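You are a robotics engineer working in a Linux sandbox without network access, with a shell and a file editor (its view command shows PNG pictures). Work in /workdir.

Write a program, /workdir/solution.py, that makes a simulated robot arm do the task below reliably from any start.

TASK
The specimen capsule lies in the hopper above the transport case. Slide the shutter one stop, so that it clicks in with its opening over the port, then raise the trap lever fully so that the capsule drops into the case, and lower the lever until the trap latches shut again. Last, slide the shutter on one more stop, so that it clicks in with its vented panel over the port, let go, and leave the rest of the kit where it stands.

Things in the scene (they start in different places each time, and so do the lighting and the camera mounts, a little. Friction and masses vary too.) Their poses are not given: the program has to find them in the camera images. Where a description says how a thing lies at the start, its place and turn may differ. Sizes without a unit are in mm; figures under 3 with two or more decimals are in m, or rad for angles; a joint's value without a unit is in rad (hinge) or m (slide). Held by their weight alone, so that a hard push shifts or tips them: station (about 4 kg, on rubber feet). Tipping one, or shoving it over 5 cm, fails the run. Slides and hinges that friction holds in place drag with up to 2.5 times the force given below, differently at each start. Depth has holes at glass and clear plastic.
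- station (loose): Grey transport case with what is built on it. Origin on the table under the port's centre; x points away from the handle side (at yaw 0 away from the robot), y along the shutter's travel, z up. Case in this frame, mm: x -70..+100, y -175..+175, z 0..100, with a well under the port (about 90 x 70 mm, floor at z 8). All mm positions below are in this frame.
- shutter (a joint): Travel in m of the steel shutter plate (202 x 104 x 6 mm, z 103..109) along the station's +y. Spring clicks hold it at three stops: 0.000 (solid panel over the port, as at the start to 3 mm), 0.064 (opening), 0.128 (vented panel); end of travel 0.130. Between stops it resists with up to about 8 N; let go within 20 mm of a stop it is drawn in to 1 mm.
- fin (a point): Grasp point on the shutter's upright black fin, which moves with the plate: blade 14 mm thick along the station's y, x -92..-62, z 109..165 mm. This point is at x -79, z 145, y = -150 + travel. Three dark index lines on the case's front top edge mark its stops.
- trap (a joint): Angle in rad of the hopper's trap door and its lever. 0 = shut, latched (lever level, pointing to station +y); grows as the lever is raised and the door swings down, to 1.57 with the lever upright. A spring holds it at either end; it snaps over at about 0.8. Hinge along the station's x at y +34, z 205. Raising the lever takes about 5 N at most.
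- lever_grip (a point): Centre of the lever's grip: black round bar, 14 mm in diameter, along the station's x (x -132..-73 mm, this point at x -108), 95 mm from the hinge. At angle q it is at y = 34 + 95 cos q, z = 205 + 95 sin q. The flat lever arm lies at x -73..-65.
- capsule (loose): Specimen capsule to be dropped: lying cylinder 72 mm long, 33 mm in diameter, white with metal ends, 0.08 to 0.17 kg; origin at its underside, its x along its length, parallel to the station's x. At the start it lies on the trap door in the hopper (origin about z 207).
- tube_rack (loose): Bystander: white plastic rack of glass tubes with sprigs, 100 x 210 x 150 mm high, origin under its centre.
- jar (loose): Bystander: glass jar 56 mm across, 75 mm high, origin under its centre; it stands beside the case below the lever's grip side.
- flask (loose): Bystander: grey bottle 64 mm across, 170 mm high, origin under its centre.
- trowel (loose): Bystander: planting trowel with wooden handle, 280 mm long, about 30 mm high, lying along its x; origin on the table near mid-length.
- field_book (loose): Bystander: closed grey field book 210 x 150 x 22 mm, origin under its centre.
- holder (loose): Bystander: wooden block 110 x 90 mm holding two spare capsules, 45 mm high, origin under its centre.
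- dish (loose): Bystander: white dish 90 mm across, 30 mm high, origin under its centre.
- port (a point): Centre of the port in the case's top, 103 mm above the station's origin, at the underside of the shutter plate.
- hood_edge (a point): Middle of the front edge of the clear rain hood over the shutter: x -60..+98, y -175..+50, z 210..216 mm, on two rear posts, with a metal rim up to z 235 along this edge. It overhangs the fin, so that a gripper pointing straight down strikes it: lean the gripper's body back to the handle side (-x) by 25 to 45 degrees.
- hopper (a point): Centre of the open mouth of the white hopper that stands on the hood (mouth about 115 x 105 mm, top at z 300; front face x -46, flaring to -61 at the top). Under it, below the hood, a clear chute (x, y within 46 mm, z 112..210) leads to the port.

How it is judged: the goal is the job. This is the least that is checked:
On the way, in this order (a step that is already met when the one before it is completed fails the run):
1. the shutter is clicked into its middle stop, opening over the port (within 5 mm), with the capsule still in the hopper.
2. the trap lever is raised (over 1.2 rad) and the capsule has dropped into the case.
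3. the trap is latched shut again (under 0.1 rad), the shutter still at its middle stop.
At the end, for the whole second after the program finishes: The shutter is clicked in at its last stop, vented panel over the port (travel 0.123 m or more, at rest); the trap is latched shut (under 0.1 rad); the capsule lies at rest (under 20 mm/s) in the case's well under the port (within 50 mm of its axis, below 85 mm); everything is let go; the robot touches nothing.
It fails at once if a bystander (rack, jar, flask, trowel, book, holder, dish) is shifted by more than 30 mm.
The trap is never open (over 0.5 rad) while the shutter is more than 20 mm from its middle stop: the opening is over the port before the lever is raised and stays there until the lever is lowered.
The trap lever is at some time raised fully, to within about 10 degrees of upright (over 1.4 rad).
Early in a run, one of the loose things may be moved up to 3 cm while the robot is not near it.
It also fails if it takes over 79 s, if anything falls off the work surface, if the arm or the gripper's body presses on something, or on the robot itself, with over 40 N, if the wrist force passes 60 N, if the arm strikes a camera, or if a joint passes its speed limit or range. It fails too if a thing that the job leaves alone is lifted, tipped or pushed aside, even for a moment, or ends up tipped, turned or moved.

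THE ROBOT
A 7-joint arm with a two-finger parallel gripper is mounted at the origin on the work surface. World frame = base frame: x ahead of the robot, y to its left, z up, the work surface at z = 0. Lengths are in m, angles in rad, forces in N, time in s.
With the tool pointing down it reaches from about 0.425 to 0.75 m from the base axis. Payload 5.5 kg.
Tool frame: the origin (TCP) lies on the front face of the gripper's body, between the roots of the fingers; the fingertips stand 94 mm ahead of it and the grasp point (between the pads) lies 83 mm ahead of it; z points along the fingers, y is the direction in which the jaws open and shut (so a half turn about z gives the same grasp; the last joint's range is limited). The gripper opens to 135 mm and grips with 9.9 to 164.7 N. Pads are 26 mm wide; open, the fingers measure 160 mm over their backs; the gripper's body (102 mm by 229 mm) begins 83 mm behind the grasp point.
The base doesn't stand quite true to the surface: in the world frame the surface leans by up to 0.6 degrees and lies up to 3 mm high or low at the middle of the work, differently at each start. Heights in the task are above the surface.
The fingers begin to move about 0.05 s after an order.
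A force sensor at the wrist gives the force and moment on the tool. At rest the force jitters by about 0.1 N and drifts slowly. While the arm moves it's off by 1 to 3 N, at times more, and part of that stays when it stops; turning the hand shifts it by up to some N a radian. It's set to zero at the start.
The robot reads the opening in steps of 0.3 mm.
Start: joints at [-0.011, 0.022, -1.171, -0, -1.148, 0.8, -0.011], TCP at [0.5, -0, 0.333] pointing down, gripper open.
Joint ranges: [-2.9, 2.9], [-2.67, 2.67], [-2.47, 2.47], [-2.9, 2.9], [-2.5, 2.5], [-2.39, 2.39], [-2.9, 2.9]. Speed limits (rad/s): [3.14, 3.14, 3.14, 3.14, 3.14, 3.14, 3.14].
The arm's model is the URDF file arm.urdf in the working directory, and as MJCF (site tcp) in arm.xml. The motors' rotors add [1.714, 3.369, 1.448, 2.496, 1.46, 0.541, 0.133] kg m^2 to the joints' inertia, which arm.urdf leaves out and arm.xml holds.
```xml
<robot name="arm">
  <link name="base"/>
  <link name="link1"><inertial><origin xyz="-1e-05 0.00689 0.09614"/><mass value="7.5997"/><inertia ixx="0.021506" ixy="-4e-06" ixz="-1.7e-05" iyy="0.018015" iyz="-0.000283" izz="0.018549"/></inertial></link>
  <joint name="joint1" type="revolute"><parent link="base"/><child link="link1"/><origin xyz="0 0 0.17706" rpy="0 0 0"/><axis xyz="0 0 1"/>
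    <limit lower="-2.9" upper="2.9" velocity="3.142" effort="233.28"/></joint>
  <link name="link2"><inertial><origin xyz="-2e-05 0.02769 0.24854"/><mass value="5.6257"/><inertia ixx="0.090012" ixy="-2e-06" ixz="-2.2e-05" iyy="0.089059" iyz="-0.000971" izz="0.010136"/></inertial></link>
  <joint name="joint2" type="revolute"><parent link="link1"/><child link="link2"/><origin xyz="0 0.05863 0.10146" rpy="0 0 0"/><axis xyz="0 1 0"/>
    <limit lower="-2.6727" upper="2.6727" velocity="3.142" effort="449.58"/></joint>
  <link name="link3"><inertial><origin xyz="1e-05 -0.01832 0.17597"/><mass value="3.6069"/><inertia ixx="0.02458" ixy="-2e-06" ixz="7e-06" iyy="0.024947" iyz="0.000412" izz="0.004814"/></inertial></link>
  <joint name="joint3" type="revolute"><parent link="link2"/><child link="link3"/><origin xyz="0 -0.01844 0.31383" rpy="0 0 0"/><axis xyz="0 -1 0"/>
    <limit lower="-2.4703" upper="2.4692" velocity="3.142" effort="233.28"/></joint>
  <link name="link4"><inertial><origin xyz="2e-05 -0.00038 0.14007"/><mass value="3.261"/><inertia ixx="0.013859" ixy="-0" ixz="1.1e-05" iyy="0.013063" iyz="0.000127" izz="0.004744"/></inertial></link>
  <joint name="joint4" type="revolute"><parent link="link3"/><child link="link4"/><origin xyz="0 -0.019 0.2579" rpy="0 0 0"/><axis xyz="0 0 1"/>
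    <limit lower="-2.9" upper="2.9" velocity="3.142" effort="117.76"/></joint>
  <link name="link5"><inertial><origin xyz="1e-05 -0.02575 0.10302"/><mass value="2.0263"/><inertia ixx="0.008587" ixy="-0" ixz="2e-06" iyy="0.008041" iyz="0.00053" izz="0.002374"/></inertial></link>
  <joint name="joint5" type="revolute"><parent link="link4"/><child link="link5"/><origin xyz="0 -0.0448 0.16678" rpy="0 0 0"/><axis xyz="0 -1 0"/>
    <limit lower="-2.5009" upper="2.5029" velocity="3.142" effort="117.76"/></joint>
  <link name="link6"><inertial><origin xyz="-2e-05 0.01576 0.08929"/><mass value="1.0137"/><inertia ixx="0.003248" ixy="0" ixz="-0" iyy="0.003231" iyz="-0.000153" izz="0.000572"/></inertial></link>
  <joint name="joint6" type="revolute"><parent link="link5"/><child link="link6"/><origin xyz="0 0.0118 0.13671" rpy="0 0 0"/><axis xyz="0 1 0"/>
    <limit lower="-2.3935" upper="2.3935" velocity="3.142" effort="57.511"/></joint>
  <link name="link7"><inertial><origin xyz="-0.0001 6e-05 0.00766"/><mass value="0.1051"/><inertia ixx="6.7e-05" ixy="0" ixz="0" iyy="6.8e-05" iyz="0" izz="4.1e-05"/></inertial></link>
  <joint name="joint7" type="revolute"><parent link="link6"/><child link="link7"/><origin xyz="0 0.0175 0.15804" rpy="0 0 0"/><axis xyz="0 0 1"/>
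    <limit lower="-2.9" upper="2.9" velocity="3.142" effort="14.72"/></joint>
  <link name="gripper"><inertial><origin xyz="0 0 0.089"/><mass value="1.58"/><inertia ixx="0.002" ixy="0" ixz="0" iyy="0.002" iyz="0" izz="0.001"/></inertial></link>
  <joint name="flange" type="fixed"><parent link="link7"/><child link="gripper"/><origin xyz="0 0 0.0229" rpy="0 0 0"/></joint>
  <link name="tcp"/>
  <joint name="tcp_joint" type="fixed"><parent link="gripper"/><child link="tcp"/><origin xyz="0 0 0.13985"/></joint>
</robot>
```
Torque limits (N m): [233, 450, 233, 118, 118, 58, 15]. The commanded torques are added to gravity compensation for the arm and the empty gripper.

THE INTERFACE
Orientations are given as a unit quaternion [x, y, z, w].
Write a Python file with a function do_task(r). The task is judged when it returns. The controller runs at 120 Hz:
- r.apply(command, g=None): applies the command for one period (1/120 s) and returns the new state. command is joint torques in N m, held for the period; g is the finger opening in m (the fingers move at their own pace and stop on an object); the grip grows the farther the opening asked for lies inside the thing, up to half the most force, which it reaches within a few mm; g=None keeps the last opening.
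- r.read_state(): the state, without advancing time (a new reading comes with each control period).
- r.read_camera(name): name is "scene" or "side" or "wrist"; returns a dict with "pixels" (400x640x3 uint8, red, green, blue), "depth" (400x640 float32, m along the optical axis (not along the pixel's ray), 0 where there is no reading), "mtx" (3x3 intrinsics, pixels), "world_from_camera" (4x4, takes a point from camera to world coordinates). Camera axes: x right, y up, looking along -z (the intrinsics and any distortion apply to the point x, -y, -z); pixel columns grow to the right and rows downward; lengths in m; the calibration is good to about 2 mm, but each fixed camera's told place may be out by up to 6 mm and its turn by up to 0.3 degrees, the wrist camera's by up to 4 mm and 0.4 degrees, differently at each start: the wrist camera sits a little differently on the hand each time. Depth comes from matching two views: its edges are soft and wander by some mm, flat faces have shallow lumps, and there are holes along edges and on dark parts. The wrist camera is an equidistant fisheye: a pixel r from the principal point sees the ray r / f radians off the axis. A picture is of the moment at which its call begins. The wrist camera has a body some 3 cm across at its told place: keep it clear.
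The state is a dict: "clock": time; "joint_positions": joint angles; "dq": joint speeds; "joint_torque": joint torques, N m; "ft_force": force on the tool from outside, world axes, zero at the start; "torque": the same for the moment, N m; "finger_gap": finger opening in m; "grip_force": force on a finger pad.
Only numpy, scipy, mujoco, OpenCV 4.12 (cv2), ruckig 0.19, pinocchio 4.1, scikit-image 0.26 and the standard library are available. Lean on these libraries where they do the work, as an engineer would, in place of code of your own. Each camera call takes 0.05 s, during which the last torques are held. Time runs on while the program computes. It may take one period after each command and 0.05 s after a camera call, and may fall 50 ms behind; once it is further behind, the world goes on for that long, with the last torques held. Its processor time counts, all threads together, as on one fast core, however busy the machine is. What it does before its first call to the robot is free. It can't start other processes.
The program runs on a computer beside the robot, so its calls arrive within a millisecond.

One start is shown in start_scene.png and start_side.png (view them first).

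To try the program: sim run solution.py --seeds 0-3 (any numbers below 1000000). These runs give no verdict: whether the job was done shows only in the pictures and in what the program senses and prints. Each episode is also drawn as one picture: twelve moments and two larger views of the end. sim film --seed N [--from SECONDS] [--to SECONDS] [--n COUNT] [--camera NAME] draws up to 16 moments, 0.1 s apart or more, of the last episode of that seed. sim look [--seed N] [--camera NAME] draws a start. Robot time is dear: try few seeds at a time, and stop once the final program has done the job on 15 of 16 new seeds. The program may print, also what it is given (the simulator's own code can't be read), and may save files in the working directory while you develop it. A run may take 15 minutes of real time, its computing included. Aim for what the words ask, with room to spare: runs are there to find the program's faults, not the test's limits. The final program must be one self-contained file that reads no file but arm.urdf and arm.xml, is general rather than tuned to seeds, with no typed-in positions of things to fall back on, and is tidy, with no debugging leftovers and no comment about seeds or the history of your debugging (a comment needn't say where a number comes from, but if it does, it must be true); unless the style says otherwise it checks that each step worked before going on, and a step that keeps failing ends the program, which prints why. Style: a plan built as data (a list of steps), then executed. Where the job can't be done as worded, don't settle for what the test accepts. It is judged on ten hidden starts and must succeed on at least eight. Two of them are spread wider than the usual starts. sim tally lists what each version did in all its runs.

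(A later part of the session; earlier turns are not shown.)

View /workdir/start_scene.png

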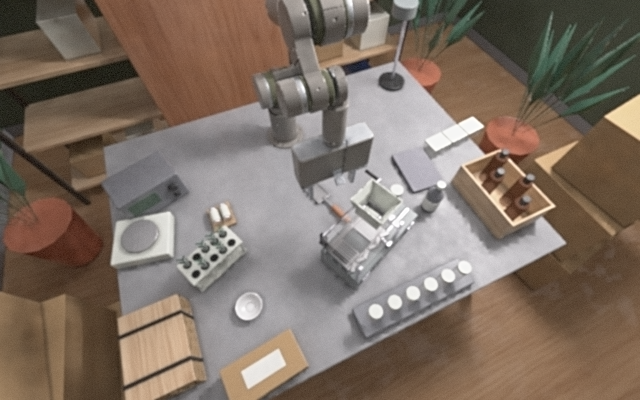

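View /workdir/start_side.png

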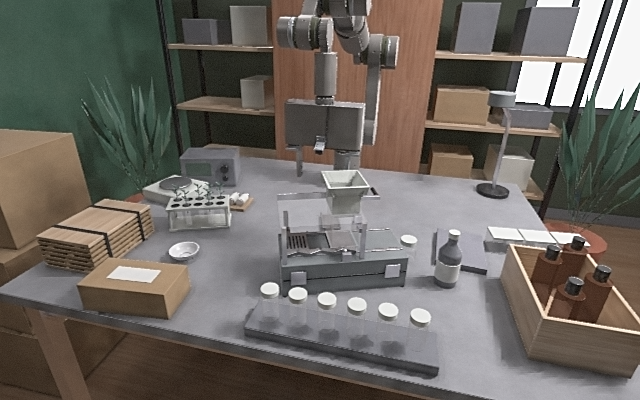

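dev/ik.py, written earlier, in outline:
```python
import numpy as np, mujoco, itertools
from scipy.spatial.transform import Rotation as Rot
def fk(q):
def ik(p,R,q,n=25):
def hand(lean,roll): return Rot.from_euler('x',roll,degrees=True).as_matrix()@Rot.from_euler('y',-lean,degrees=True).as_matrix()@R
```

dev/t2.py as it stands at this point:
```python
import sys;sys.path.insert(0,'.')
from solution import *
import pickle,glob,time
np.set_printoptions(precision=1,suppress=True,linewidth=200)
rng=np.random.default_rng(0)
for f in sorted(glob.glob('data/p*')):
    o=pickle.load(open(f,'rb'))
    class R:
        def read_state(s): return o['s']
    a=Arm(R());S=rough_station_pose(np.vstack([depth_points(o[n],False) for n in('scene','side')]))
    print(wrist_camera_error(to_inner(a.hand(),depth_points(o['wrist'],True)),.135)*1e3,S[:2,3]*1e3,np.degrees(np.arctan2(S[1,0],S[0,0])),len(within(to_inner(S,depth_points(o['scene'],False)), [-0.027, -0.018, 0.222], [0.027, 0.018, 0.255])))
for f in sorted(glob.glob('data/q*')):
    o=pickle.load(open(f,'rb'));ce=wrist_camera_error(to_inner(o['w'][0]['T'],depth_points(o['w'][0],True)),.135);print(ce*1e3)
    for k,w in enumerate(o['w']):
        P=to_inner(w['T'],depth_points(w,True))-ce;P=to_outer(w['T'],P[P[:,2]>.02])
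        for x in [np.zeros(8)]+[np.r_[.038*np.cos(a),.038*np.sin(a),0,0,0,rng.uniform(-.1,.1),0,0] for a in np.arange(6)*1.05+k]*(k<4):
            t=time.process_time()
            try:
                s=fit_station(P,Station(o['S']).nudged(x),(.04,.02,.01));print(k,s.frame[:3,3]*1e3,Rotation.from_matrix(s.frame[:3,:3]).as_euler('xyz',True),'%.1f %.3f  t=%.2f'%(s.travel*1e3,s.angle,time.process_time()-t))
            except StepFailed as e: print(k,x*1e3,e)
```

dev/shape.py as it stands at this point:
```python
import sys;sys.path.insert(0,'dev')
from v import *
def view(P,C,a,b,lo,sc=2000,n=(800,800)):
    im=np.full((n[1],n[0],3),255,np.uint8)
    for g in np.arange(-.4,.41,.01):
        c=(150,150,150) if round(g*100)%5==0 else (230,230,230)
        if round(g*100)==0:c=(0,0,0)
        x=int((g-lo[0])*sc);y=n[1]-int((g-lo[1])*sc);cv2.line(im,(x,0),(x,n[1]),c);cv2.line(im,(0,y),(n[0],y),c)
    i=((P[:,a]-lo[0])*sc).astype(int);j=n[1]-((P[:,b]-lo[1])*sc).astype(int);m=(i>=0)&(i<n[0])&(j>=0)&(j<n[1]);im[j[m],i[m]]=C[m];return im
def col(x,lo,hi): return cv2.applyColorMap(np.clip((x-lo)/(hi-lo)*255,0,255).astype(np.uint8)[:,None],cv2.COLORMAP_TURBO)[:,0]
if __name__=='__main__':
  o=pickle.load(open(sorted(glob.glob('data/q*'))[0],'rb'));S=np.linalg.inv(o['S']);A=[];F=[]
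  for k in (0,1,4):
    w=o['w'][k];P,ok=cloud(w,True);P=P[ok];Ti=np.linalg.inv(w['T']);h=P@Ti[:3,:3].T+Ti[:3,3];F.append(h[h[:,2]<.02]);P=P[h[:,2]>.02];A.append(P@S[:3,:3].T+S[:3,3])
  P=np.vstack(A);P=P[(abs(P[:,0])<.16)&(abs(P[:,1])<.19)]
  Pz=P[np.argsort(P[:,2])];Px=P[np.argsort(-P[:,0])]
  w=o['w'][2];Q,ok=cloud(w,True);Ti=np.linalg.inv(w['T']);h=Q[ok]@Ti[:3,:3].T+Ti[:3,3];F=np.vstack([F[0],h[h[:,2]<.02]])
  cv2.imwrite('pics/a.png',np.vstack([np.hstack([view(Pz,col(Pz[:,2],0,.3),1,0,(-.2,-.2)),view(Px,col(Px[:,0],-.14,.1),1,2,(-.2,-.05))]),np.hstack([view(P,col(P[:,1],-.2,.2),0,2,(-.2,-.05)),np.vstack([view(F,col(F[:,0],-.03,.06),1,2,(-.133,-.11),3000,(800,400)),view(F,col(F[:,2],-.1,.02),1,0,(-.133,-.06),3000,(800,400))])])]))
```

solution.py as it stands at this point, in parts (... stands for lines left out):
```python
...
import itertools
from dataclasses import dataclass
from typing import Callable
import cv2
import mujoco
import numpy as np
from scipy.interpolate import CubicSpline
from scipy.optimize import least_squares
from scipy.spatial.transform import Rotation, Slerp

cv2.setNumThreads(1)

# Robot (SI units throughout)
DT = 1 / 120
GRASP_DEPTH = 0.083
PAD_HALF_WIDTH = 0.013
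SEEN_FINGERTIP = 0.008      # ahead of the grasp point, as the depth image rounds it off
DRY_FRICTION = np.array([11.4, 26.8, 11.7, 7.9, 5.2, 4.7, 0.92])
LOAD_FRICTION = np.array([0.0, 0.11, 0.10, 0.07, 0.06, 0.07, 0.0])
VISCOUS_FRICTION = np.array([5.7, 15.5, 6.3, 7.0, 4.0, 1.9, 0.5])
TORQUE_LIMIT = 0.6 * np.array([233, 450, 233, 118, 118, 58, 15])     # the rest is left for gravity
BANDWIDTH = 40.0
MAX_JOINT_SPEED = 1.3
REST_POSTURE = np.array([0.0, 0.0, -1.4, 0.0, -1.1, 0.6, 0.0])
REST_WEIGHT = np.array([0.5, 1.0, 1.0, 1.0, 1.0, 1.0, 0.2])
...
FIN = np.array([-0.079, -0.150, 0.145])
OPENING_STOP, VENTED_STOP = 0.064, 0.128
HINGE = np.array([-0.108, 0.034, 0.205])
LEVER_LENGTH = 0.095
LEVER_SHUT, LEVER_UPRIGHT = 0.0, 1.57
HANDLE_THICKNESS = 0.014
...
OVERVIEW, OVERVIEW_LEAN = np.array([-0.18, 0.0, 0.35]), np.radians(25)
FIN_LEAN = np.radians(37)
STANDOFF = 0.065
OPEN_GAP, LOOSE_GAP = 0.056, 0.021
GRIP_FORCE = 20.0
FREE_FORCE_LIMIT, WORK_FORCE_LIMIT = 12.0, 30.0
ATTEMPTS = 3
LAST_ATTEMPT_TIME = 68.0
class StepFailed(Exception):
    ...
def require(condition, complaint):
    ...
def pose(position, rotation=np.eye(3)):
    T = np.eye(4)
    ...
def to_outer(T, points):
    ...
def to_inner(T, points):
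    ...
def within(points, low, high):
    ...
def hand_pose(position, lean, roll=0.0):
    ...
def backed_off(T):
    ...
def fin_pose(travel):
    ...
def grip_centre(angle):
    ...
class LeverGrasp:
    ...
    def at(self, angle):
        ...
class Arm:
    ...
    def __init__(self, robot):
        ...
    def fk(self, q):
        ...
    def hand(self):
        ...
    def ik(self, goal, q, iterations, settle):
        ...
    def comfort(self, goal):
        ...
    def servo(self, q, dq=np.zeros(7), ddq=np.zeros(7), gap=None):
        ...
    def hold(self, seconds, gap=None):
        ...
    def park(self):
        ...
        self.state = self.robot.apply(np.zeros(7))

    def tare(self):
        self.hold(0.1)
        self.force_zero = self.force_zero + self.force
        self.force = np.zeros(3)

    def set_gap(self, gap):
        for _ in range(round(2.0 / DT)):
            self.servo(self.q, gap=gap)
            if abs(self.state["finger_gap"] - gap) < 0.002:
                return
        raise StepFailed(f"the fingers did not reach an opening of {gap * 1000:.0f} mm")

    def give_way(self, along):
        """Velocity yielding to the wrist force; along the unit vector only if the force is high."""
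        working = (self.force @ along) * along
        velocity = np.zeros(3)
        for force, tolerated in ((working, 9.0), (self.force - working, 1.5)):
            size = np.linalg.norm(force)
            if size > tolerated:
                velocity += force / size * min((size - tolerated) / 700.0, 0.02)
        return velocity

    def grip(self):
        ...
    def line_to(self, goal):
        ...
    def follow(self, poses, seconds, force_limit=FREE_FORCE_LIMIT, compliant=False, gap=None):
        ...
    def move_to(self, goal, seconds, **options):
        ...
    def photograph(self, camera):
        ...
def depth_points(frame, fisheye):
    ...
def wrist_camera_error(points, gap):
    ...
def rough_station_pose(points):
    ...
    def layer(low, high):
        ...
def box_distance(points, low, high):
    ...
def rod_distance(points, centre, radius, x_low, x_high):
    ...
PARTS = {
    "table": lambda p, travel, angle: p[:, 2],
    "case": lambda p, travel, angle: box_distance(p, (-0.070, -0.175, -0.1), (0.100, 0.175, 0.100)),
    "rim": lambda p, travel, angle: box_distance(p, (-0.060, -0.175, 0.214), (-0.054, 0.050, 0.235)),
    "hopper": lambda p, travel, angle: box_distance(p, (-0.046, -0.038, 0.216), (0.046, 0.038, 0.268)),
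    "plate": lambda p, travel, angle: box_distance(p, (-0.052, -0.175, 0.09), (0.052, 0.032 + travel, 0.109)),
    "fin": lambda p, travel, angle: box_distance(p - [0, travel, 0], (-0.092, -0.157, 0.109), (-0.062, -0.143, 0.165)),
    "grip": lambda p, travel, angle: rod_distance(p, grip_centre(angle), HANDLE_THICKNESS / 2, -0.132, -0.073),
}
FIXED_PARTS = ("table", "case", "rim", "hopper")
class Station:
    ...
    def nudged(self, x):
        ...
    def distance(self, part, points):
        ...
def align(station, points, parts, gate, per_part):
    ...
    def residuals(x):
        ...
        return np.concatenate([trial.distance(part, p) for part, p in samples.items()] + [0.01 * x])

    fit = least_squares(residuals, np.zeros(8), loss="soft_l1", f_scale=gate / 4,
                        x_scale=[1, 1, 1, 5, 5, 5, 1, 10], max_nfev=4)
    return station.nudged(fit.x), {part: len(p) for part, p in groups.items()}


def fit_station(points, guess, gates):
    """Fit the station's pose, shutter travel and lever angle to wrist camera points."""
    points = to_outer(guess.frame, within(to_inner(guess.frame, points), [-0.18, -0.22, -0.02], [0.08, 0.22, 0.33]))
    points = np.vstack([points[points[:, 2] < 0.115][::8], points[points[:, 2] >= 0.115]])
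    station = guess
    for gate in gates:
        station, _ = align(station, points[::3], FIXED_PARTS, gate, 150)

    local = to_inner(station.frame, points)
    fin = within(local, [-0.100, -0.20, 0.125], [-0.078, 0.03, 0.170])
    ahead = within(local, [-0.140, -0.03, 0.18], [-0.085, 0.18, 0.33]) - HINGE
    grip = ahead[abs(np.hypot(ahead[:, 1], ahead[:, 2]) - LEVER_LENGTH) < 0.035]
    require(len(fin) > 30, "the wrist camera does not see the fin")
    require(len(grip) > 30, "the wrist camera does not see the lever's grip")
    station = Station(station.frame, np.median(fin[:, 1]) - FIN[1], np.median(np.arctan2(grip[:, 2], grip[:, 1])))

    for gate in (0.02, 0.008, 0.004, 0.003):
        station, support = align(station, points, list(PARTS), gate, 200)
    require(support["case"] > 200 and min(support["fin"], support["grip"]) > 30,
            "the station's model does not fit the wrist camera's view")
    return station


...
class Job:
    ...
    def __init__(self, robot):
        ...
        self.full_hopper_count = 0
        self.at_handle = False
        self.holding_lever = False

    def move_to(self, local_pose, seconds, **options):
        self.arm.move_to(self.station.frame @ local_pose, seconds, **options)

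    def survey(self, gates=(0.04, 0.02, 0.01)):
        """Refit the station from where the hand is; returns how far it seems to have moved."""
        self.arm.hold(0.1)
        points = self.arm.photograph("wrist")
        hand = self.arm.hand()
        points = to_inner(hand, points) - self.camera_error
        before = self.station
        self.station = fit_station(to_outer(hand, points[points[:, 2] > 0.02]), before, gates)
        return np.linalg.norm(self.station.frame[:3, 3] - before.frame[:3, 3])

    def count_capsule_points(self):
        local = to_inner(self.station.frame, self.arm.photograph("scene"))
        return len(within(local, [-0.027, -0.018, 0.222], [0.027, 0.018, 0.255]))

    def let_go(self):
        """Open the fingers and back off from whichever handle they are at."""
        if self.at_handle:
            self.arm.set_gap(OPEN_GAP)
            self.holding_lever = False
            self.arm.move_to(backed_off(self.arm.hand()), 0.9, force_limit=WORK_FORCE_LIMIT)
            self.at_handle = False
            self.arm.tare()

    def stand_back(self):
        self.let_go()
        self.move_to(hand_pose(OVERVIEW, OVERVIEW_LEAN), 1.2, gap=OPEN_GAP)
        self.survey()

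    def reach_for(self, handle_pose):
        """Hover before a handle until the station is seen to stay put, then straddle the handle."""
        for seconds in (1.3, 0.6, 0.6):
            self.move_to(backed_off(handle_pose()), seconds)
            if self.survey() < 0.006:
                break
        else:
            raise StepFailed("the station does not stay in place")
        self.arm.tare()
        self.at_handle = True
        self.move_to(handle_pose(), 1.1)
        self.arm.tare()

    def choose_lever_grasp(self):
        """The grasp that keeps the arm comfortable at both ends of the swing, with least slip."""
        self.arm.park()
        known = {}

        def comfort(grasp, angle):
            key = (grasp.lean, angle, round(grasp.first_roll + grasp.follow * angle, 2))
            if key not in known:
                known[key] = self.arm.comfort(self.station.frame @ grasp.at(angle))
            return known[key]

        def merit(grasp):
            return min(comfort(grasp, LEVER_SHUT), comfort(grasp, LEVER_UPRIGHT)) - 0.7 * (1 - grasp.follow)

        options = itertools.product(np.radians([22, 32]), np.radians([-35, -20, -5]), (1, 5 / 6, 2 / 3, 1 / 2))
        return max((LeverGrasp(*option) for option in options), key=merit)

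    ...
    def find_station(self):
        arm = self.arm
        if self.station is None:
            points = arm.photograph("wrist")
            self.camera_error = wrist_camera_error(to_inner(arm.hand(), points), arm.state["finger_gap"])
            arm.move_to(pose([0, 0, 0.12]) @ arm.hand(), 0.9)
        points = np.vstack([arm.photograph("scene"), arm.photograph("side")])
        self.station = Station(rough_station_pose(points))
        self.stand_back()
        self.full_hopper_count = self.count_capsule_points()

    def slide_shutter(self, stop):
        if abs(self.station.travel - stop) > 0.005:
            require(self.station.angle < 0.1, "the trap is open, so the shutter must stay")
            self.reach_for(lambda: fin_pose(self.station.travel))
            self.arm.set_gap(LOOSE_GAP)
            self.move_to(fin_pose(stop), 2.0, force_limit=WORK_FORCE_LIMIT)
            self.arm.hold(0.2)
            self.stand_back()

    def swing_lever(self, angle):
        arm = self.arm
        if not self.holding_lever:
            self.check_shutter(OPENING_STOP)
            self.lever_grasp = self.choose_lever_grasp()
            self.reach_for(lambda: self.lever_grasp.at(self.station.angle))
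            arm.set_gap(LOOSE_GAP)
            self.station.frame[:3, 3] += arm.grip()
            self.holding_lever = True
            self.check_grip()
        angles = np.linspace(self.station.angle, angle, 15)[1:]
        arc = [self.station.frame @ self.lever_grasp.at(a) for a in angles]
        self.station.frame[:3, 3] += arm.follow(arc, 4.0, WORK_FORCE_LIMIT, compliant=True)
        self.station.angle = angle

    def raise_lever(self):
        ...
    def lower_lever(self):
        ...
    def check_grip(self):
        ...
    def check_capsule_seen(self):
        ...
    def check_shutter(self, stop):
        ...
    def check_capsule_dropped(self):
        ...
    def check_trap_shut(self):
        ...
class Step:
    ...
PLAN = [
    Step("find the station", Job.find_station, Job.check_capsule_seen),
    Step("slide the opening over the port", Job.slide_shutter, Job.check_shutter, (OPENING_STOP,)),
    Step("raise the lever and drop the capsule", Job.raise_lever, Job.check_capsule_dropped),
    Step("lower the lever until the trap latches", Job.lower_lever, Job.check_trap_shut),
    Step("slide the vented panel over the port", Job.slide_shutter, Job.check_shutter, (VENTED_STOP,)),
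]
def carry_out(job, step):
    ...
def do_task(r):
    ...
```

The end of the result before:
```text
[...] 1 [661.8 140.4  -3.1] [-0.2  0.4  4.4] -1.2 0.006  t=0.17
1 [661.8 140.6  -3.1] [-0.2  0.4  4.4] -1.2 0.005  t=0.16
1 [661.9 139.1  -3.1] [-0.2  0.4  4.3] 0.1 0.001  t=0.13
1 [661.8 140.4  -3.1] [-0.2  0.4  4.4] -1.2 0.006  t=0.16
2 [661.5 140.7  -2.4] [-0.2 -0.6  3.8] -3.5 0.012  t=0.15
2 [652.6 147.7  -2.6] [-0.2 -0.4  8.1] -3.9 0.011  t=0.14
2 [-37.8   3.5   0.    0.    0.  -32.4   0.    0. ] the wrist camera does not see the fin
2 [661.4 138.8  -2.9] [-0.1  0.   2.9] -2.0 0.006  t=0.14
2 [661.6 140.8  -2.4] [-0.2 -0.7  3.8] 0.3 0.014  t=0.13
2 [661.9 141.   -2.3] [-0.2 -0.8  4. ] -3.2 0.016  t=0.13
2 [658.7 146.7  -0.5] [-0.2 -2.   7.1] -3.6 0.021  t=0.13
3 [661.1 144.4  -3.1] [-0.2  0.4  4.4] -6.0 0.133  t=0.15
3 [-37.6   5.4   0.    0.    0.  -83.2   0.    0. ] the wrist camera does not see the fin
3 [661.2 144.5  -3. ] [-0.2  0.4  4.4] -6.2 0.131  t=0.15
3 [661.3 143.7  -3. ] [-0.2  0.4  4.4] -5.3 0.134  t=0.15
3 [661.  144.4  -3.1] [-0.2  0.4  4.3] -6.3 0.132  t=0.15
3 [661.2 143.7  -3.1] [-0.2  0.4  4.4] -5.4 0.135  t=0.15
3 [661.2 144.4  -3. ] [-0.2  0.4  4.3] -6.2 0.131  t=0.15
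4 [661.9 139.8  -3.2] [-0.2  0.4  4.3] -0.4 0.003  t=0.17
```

```bash
cd /workdir; cat > dev/ed.py <<'E'
import re
s=open('solution.py').read()
def rep(a,b):
    global s
    assert s.count(a)==1,a
    s=s.replace(a,b)
def between(a,b,new):
    global s
    i=s.index(a);j=s.index(b,i);s=s[:i]+new+s[j:]
rep("SEEN_FINGERTIP = 0.008      #","SEEN_FINGERTIP = 0.0065     #")
rep("def fit_station(points, guess, gates):\n    \"\"\"Fit the station's pose, shutter travel and lever angle to wrist camera points.\"\"\"","def fit_station(points, guess):\n    \"\"\"Fit the station's pose, shutter travel and lever angle to points seen from the overview.\"\"\"")
rep("for gate in gates:","for gate in (0.05, 0.025, 0.01):")
rep("    station = Station(station.frame, np.median(fin[:, 1]) - FIN[1], np.median(np.arctan2(grip[:, 2], grip[:, 1])))\n",
"""    travel = min(np.arange(-0.03, 0.16, 0.002), key=lambda t: np.minimum(abs(PARTS["fin"](fin, t, 0)), 0.004).sum())
    centre = np.median(grip, axis=0) - [0, 0, 0.005]    # the camera sees the bar's upper side
    station = Station(station.frame, travel, np.arctan2(centre[2], centre[1]))
""")
between("    def survey(","    def count_capsule",'''    def wrist_view(self):
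        """World points seen by the wrist camera, corrected for its mounting, without the hand."""
        self.arm.hold(0.1)
        points = self.arm.photograph("wrist")
        hand = self.arm.hand()
        points = to_inner(hand, points) - self.camera_error
        return to_outer(hand, points[points[:, 2] > 0.02])

    def rough_station(self):
        return Station(rough_station_pose(np.vstack([self.arm.photograph("scene"), self.arm.photograph("side")])))

''')
between("    def stand_back(","    def choose_lever",'''    def stand_back(self):
        """Go to the overview and measure the station anew."""
        self.let_go()
        self.move_to(hand_pose(OVERVIEW, OVERVIEW_LEAN), 1.3, gap=OPEN_GAP)
        points = self.wrist_view()
        try:
            self.station = fit_station(points, self.station)
        except StepFailed:
            self.station = fit_station(points, self.rough_station())

    def reach_for(self, handle, handle_pose):
        """Hover before a handle, make sure that it is still there, then put the fingers about it."""
        self.move_to(backed_off(handle_pose), 1.4)
        points = self.wrist_view()
        protruding = points[to_inner(self.station.frame, points)[:, 0] < -0.078]
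        distance = abs(self.station.distance(handle, protruding))
        require(np.sum(distance < 0.005) > max(30, 0.75 * np.sum(distance < 0.03)), f"the {handle} has moved")
        self.arm.tare()
        self.at_handle = True
        self.move_to(handle_pose, 1.1)
        self.arm.tare()
        self.arm.narrow_to(LOOSE_GAP)

''')
rep('''        points = np.vstack([arm.photograph("scene"), arm.photograph("side")])
        self.station = Station(rough_station_pose(points))
''','''        self.station = self.rough_station()
''')
rep('''self.reach_for(lambda: fin_pose(self.station.travel))
            self.arm.set_gap(LOOSE_GAP)
''','''self.reach_for("fin", fin_pose(self.station.travel))
''')
rep('''self.reach_for(lambda: self.lever_grasp.at(self.station.angle))
            arm.set_gap(LOOSE_GAP)
''','''self.reach_for("grip", self.lever_grasp.at(self.station.angle))
''')
between("    def set_gap(","    def give_way",'''    def open_to(self, gap):
        for _ in range(round(2.0 / DT)):
            self.servo(self.q, gap=gap)
            if self.state["finger_gap"] > gap - 0.002:
                return
        raise StepFailed("the fingers do not open")

    def narrow_to(self, gap):
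        """Close the fingers part of the way, stopping if they press on anything."""
        for asked in np.r_[np.arange(self.state["finger_gap"], gap, -0.05 * DT), [gap] * 12]:
            self.servo(self.q, gap=asked)
            require(np.linalg.norm(self.force) < FREE_FORCE_LIMIT, "a finger met something while closing")

''')
rep("self.arm.set_gap(OPEN_GAP)","self.arm.open_to(OPEN_GAP)")
open('solution.py','w').write(s)
E
python dev/ed.py; sed -i 's/,(.04,.02,.01))/)/; s/for k,w in enumerate(o\[.w.\]):/for k,w in list(enumerate(o["w"]))[:2]:/' dev/t2.py; OMP_NUM_THREADS=1 OPENBLAS_NUM_THREADS=1 python dev/t2.py
cat > dev/tail.py <<'E'

import pickle
LOG=[];EV=[]
_servo=Arm.servo
def servo(self,q,dq=np.zeros(7),ddq=np.zeros(7),gap=None):
    s=self.state;_servo(self,q,dq,ddq,gap)
    LOG.append(np.r_[s['clock'],q,dq,s['joint_positions'],s['dq'],self.force,s['finger_gap'],s['grip_force']])
Arm.servo=servo
_sb=Job.stand_back
def sb(self):
    _sb(self);s=self.station;EV.append((self.arm.state['clock'],s.frame.copy()))
    print('   t=%.1f'%self.arm.state['clock'],(s.frame[:3,3]*1e3).round(1),Rotation.from_matrix(s.frame[:3,:3]).as_euler('xyz',True).round(2),'travel %.1f angle %.3f'%(s.travel*1e3,s.angle))
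Job.stand_back=sb
def wrap(cls,name,fmt):
    f=getattr(cls,name)
    def g(self,*a,**k):
        n=len(LOG);x=f(self,*a,**k);t=fmt(self,x,k,np.array(LOG[n:]))
        if t: print('  ',name,t)
        return x
    setattr(cls,name,g)
pk=lambda L:'peak %.1f'%np.linalg.norm(L[:,29:32],axis=1).max()
wrap(Job,'count_capsule_points',lambda s,x,k,L:str(x))
wrap(Job,'choose_lever_grasp',lambda s,x,k,L:str(np.round([np.degrees(x.lean),np.degrees(x.first_roll),x.follow],2)))
wrap(Arm,'grip',lambda s,x,k,L:'%s %s gap %.1f'%((x*1e3).round(1),pk(L),L[-1,32]*1e3))
wrap(Arm,'follow',lambda s,x,k,L:'%s %s grip %.0f'%((x*1e3).round(1),pk(L),L[-1,33]) if np.linalg.norm(L[:,29:32],axis=1).max()>4 else '')
_do=do_task
def do_task(r):
    try:_do(r)
    finally:
        pickle.dump((np.array(LOG),EV),open('/workdir/data/L_%.0f_%.0f.pkl'%tuple(EV[0][1][:2,3]*1e3),'wb'))
E
cat solution.py dev/tail.py > dev/traced.py; sim run dev/traced.py --seeds 1-2
```

```text
[-0.8 -2.4 -0.6] [664. 144.] 0.0 73
[-2.   0.8 -0.3] [ 628. -150.] -42.0 135
[ 1.2  0.5 -1.9] [706.  24.] 6.000000000000001 108
[-1.4  1.5 -1.5] [628.  66.] -6.000000000000001 96
[3.4 1.4 2.1] [646.  60.] 0.0 102
[1.7 0.6 1.3] [640. 102.] 36.0 58
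[-1.9  0.9  0.7]
0 [ 626.9 -157.2   -1.1] [  0.5   0.2 -40.7] 0.3 -0.003  t=0.22
0 [ 627.1 -157.1   -1. ] [  0.6   0.2 -40.7] 0.2 -0.004  t=0.18
0 [ 627.1 -157.    -1.1] [  0.5   0.2 -40.7] 0.2 -0.003  t=0.18
0 [ 627.2 -157.2   -1. ] [  0.6   0.2 -40.7] 3.1 -0.004  t=0.17
0 [ 627.1 -157.3   -1. ] [  0.5   0.2 -40.7] 0.2 -0.002  t=0.19
0 [ 627.  -156.8   -1. ] [  0.6   0.3 -40.7] 0.1 -0.005  t=0.20
0 [ 627.1 -157.3   -1. ] [  0.5   0.2 -40.7] 0.3 -0.004  t=0.20
1 [ 627.2 -157.1   -1.1] [  0.6   0.2 -40.6] 0.0 -0.003  t=0.20
1 [ 624.5 -160.4   -1.1] [  0.6   0.1 -40.6] 4.3 0.122  t=0.20
1 [ 627.1 -157.2   -1.1] [  0.5   0.2 -40.6] 0.0 -0.002  t=0.22
1 [ 627.3 -157.1   -1.1] [  0.6   0.2 -40.7] -0.1 -0.003  t=0.21
1 [ 627.1 -157.2   -1.1] [  0.5   0.2 -40.7] 0.1 -0.002  t=0.19
1 [ 627.2 -157.1   -1.1] [  0.6   0.2 -40.7] 0.0 -0.003  t=0.20
1 [ 627.3 -157.2   -1. ] [  0.6   0.2 -40.6] -0.1 -0.002  t=0.19
[-0.8 -2.3 -0. ]
0 [661.2 139.6  -1.9] [-0.2  0.3  4.3] -0.6 0.004  t=0.20
0 [661.1 139.5  -2. ] [-0.2  0.3  4.3] -0.5 0.005  t=0.19
0 [661.3 136.8  -2. ] [-0.2  0.4  4.2] 2.1 0.133  t=0.18
0 [661.3 139.4  -1.9] [-0.2  0.3  4.2] -0.5 0.004  t=0.19
0 [661.1 139.4  -1.9] [-0.2  0.4  4.2] -0.4 0.004  t=0.20
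0 [661.3 139.4  -1.9] [-0.2  0.3  4.2] -0.5 0.005  t=0.22
0 [661.1 139.5  -2. ] [-0.2  0.4  4.3] -0.5 0.005  t=0.19
1 [661.1 140.5  -1.7] [-0.2  0.4  4.3] -1.2 0.005  t=0.21
1 [661.4 136.5  -1.8] [-0.2  0.4  4.3] 2.8 0.130  t=0.18
1 [661.4 136.1  -1.8] [-0.2  0.3  4.4] 3.2 0.130  t=0.20
1 [661.1 140.4  -1.9] [-0.2  0.4  4.3] -1.1 0.006  t=0.22
1 [661.  140.4  -1.9] [-0.2  0.4  4.4] -1.1 0.005  t=0.21
1 [661.1 140.4  -1.9] [-0.2  0.4  4.3] -1.3 0.006  t=0.20
1 [661.1 140.4  -1.8] [-0.2  0.4  4.3] -1.3 0.006  t=0.21
seed 1: ran (40.13 s, 0.38 s of it while the program computed)
  peaks (forces smoothed over 0.04 s; joint_speed as a share of its limit): {'wrist_N': 10.9, 'joint_speed': 0.35}
  printed:
       t=2.7 [661.2 139.3  -1.9] [-0.2   0.37  4.27] travel -0.1 angle 0.004
       count_capsule_points 87
      2.8 s  done: find the station
       follow [0. 0. 0.] peak 8.7 grip 0
       t=11.5 [661.3 140.2  -1.8] [-0.16  0.32  4.32] travel 63.2 angle 0.001
     11.5 s  done: slide the opening over the port
       choose_lever_grasp [ 22. -35.   1.]
       grip [ 0.1 -0.4  0.1] peak 4.0 gap 13.5
       follow [-0.1  0.1  0.1] peak 7.5 grip 35
       count_capsule_points 0
     22.4 s  done: raise the lever and drop the capsule
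       follow [0. 0. 0.] peak 7.5 grip 35
       t=30.0 [661.2 140.6  -1.8] [-0.14  0.33  4.33] travel 62.9 angle 0.000
     30.0 s  done: lower the lever until the trap latches
       follow [0. 0. 0.] peak 11.5 grip 0
       t=38.7 [661.2 140.   -1.8] [-0.16  0.33  4.27] travel 126.7 angle -0.001
     38.7 s  done: slide the vented panel over the port
seed 2: ran (40.06 s, 0.53 s of it while the program computed)
  peaks (forces smoothed over 0.04 s; joint_speed as a share of its limit): {'wrist_N': 20.54, 'joint_speed': 0.36}
  printed:
       t=3.2 [ 626.6 -157.9   -1.9] [  0.56   0.22 -40.64] travel 1.6 angle -0.006
       count_capsule_points 102
      3.3 s  done: find the station
       follow [0. 0. 0.] peak 9.3 grip 0
       t=11.9 [ 627.3 -157.4   -1.7] [  0.6    0.18 -40.68] travel 64.0 angle -0.006
     11.9 s  done: slide the opening over the port
       choose_lever_grasp [ 22. -35.   1.]
       follow [0. 0. 0.] peak 5.6 grip 0
       follow [0. 0. 0.] peak 6.1 grip 0
       grip [-0.2 -0.5  0.4] peak 5.1 gap 13.5
       follow [-0.1  0.1 -0.3] peak 9.2 grip 34
       count_capsule_points 0
     22.6 s  done: raise the lever and drop the capsule
       follow [-0.3  0.1  0.2] peak 9.2 grip 35
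       follow [0. 0. 0.] peak 5.5 grip 0
       follow [0. 0. 0.] peak 7.4 grip 0
       t=30.0 [ 627.5 -157.3   -1.8] [  0.52   0.18 -40.71] travel 63.4 angle 0.000
     30.0 s  done: lower the lever until the trap latches
       follow [0. 0. 0.] peak 9.0 grip 0
       t=38.7 [ 627.6 -157.4   -1.7] [  0.55   0.14 -40.74] travel 127.2 angle -0.002
     38.7 s  done: slide the vented panel over the port
seed 1 drawn, picture: /workdir/pics/film_10_1.png
seed 2 drawn, picture: /workdir/pics/film_10_2.png
2 run
```

View /workdir/pics/film_10_2.png

```bash
cd /workdir; cat > dev/pl.py <<'E'
import sys,pickle,numpy as np,cv2
sys.path.insert(0,'dev')
from ik import fk,clear
rows=[]
for f in sys.argv[1:]:
    L,EV=pickle.load(open(f,'rb'));S=EV[0][1];t=L[:,0]
    F=L[:,29:32]@S[:3,:3];E=np.array([fk(l[1:8])[0]-fk(l[15:22])[0] for l in L])@S[:3,:3]*1e3
    print(f,'clear',min(clear(l[15:22]) for l in L[::20]),'maxq',abs(L[:,15:22]).max(0))
    for Y,sc,nm in((F,9,'F 5N'),(E,90,'err .5mm')):
        im=np.full((400,1900,3),255,np.uint8)
        for g in range(-4,5): cv2.line(im,(0,200+45*g),(1900,200+45*g),(210,210,210))
        for k in range(0,48,2): cv2.line(im,(k*45,0),(k*45,400),(230,230,230));cv2.putText(im,str(k),(k*45,395),0,.4,(0,0,0))
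        for j,c in enumerate([(0,0,255),(0,160,0),(255,0,0)]): cv2.polylines(im,[np.c_[t*45,200-sc*Y[:,j]].astype(np.int32)],False,c)
        cv2.putText(im,nm,(5,15),0,.5,(0,0,0));rows.append(im)
cv2.imwrite('pics/a.png',np.vstack(rows))
E
python dev/pl.py data/L_*
```

View /workdir/pics/a.png

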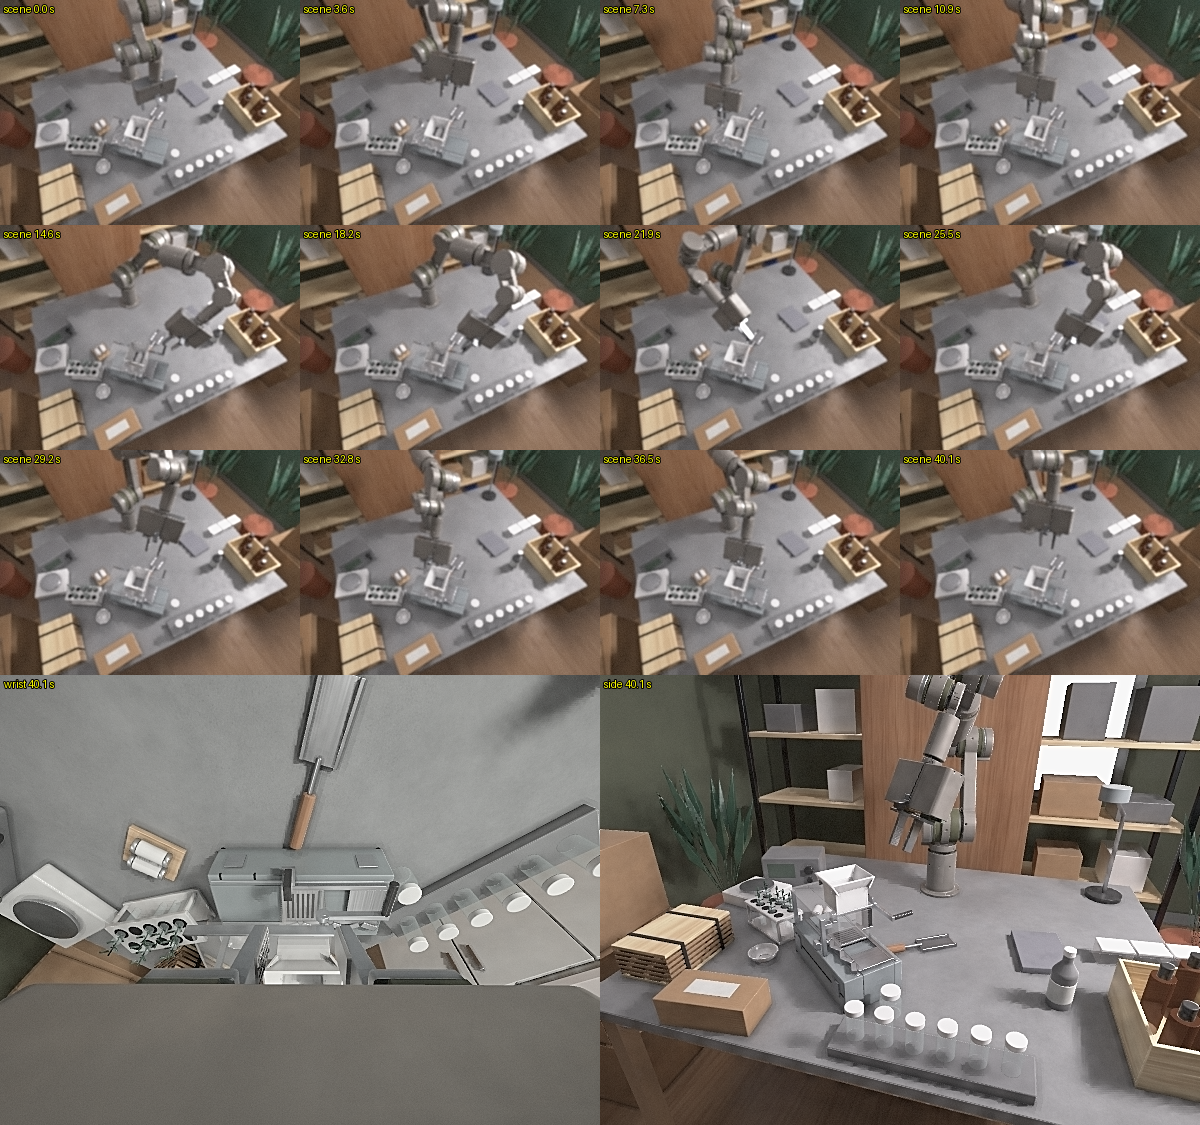

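```text
(array([0.5 , 0.  , 0.25]), array([[-1.,  0.,  0.],
       [-0.,  1., -0.],
       [-0., -0., -1.]]))
data/L_627_-158.pkl clear 0.33341008616814843 maxq [1.06 0.81 2.16 1.01 1.25 1.31 1.07]
data/L_661_139.pkl clear 0.3881298779921382 maxq [1.06 0.65 2.02 1.   1.2  1.09 0.7 ]
```

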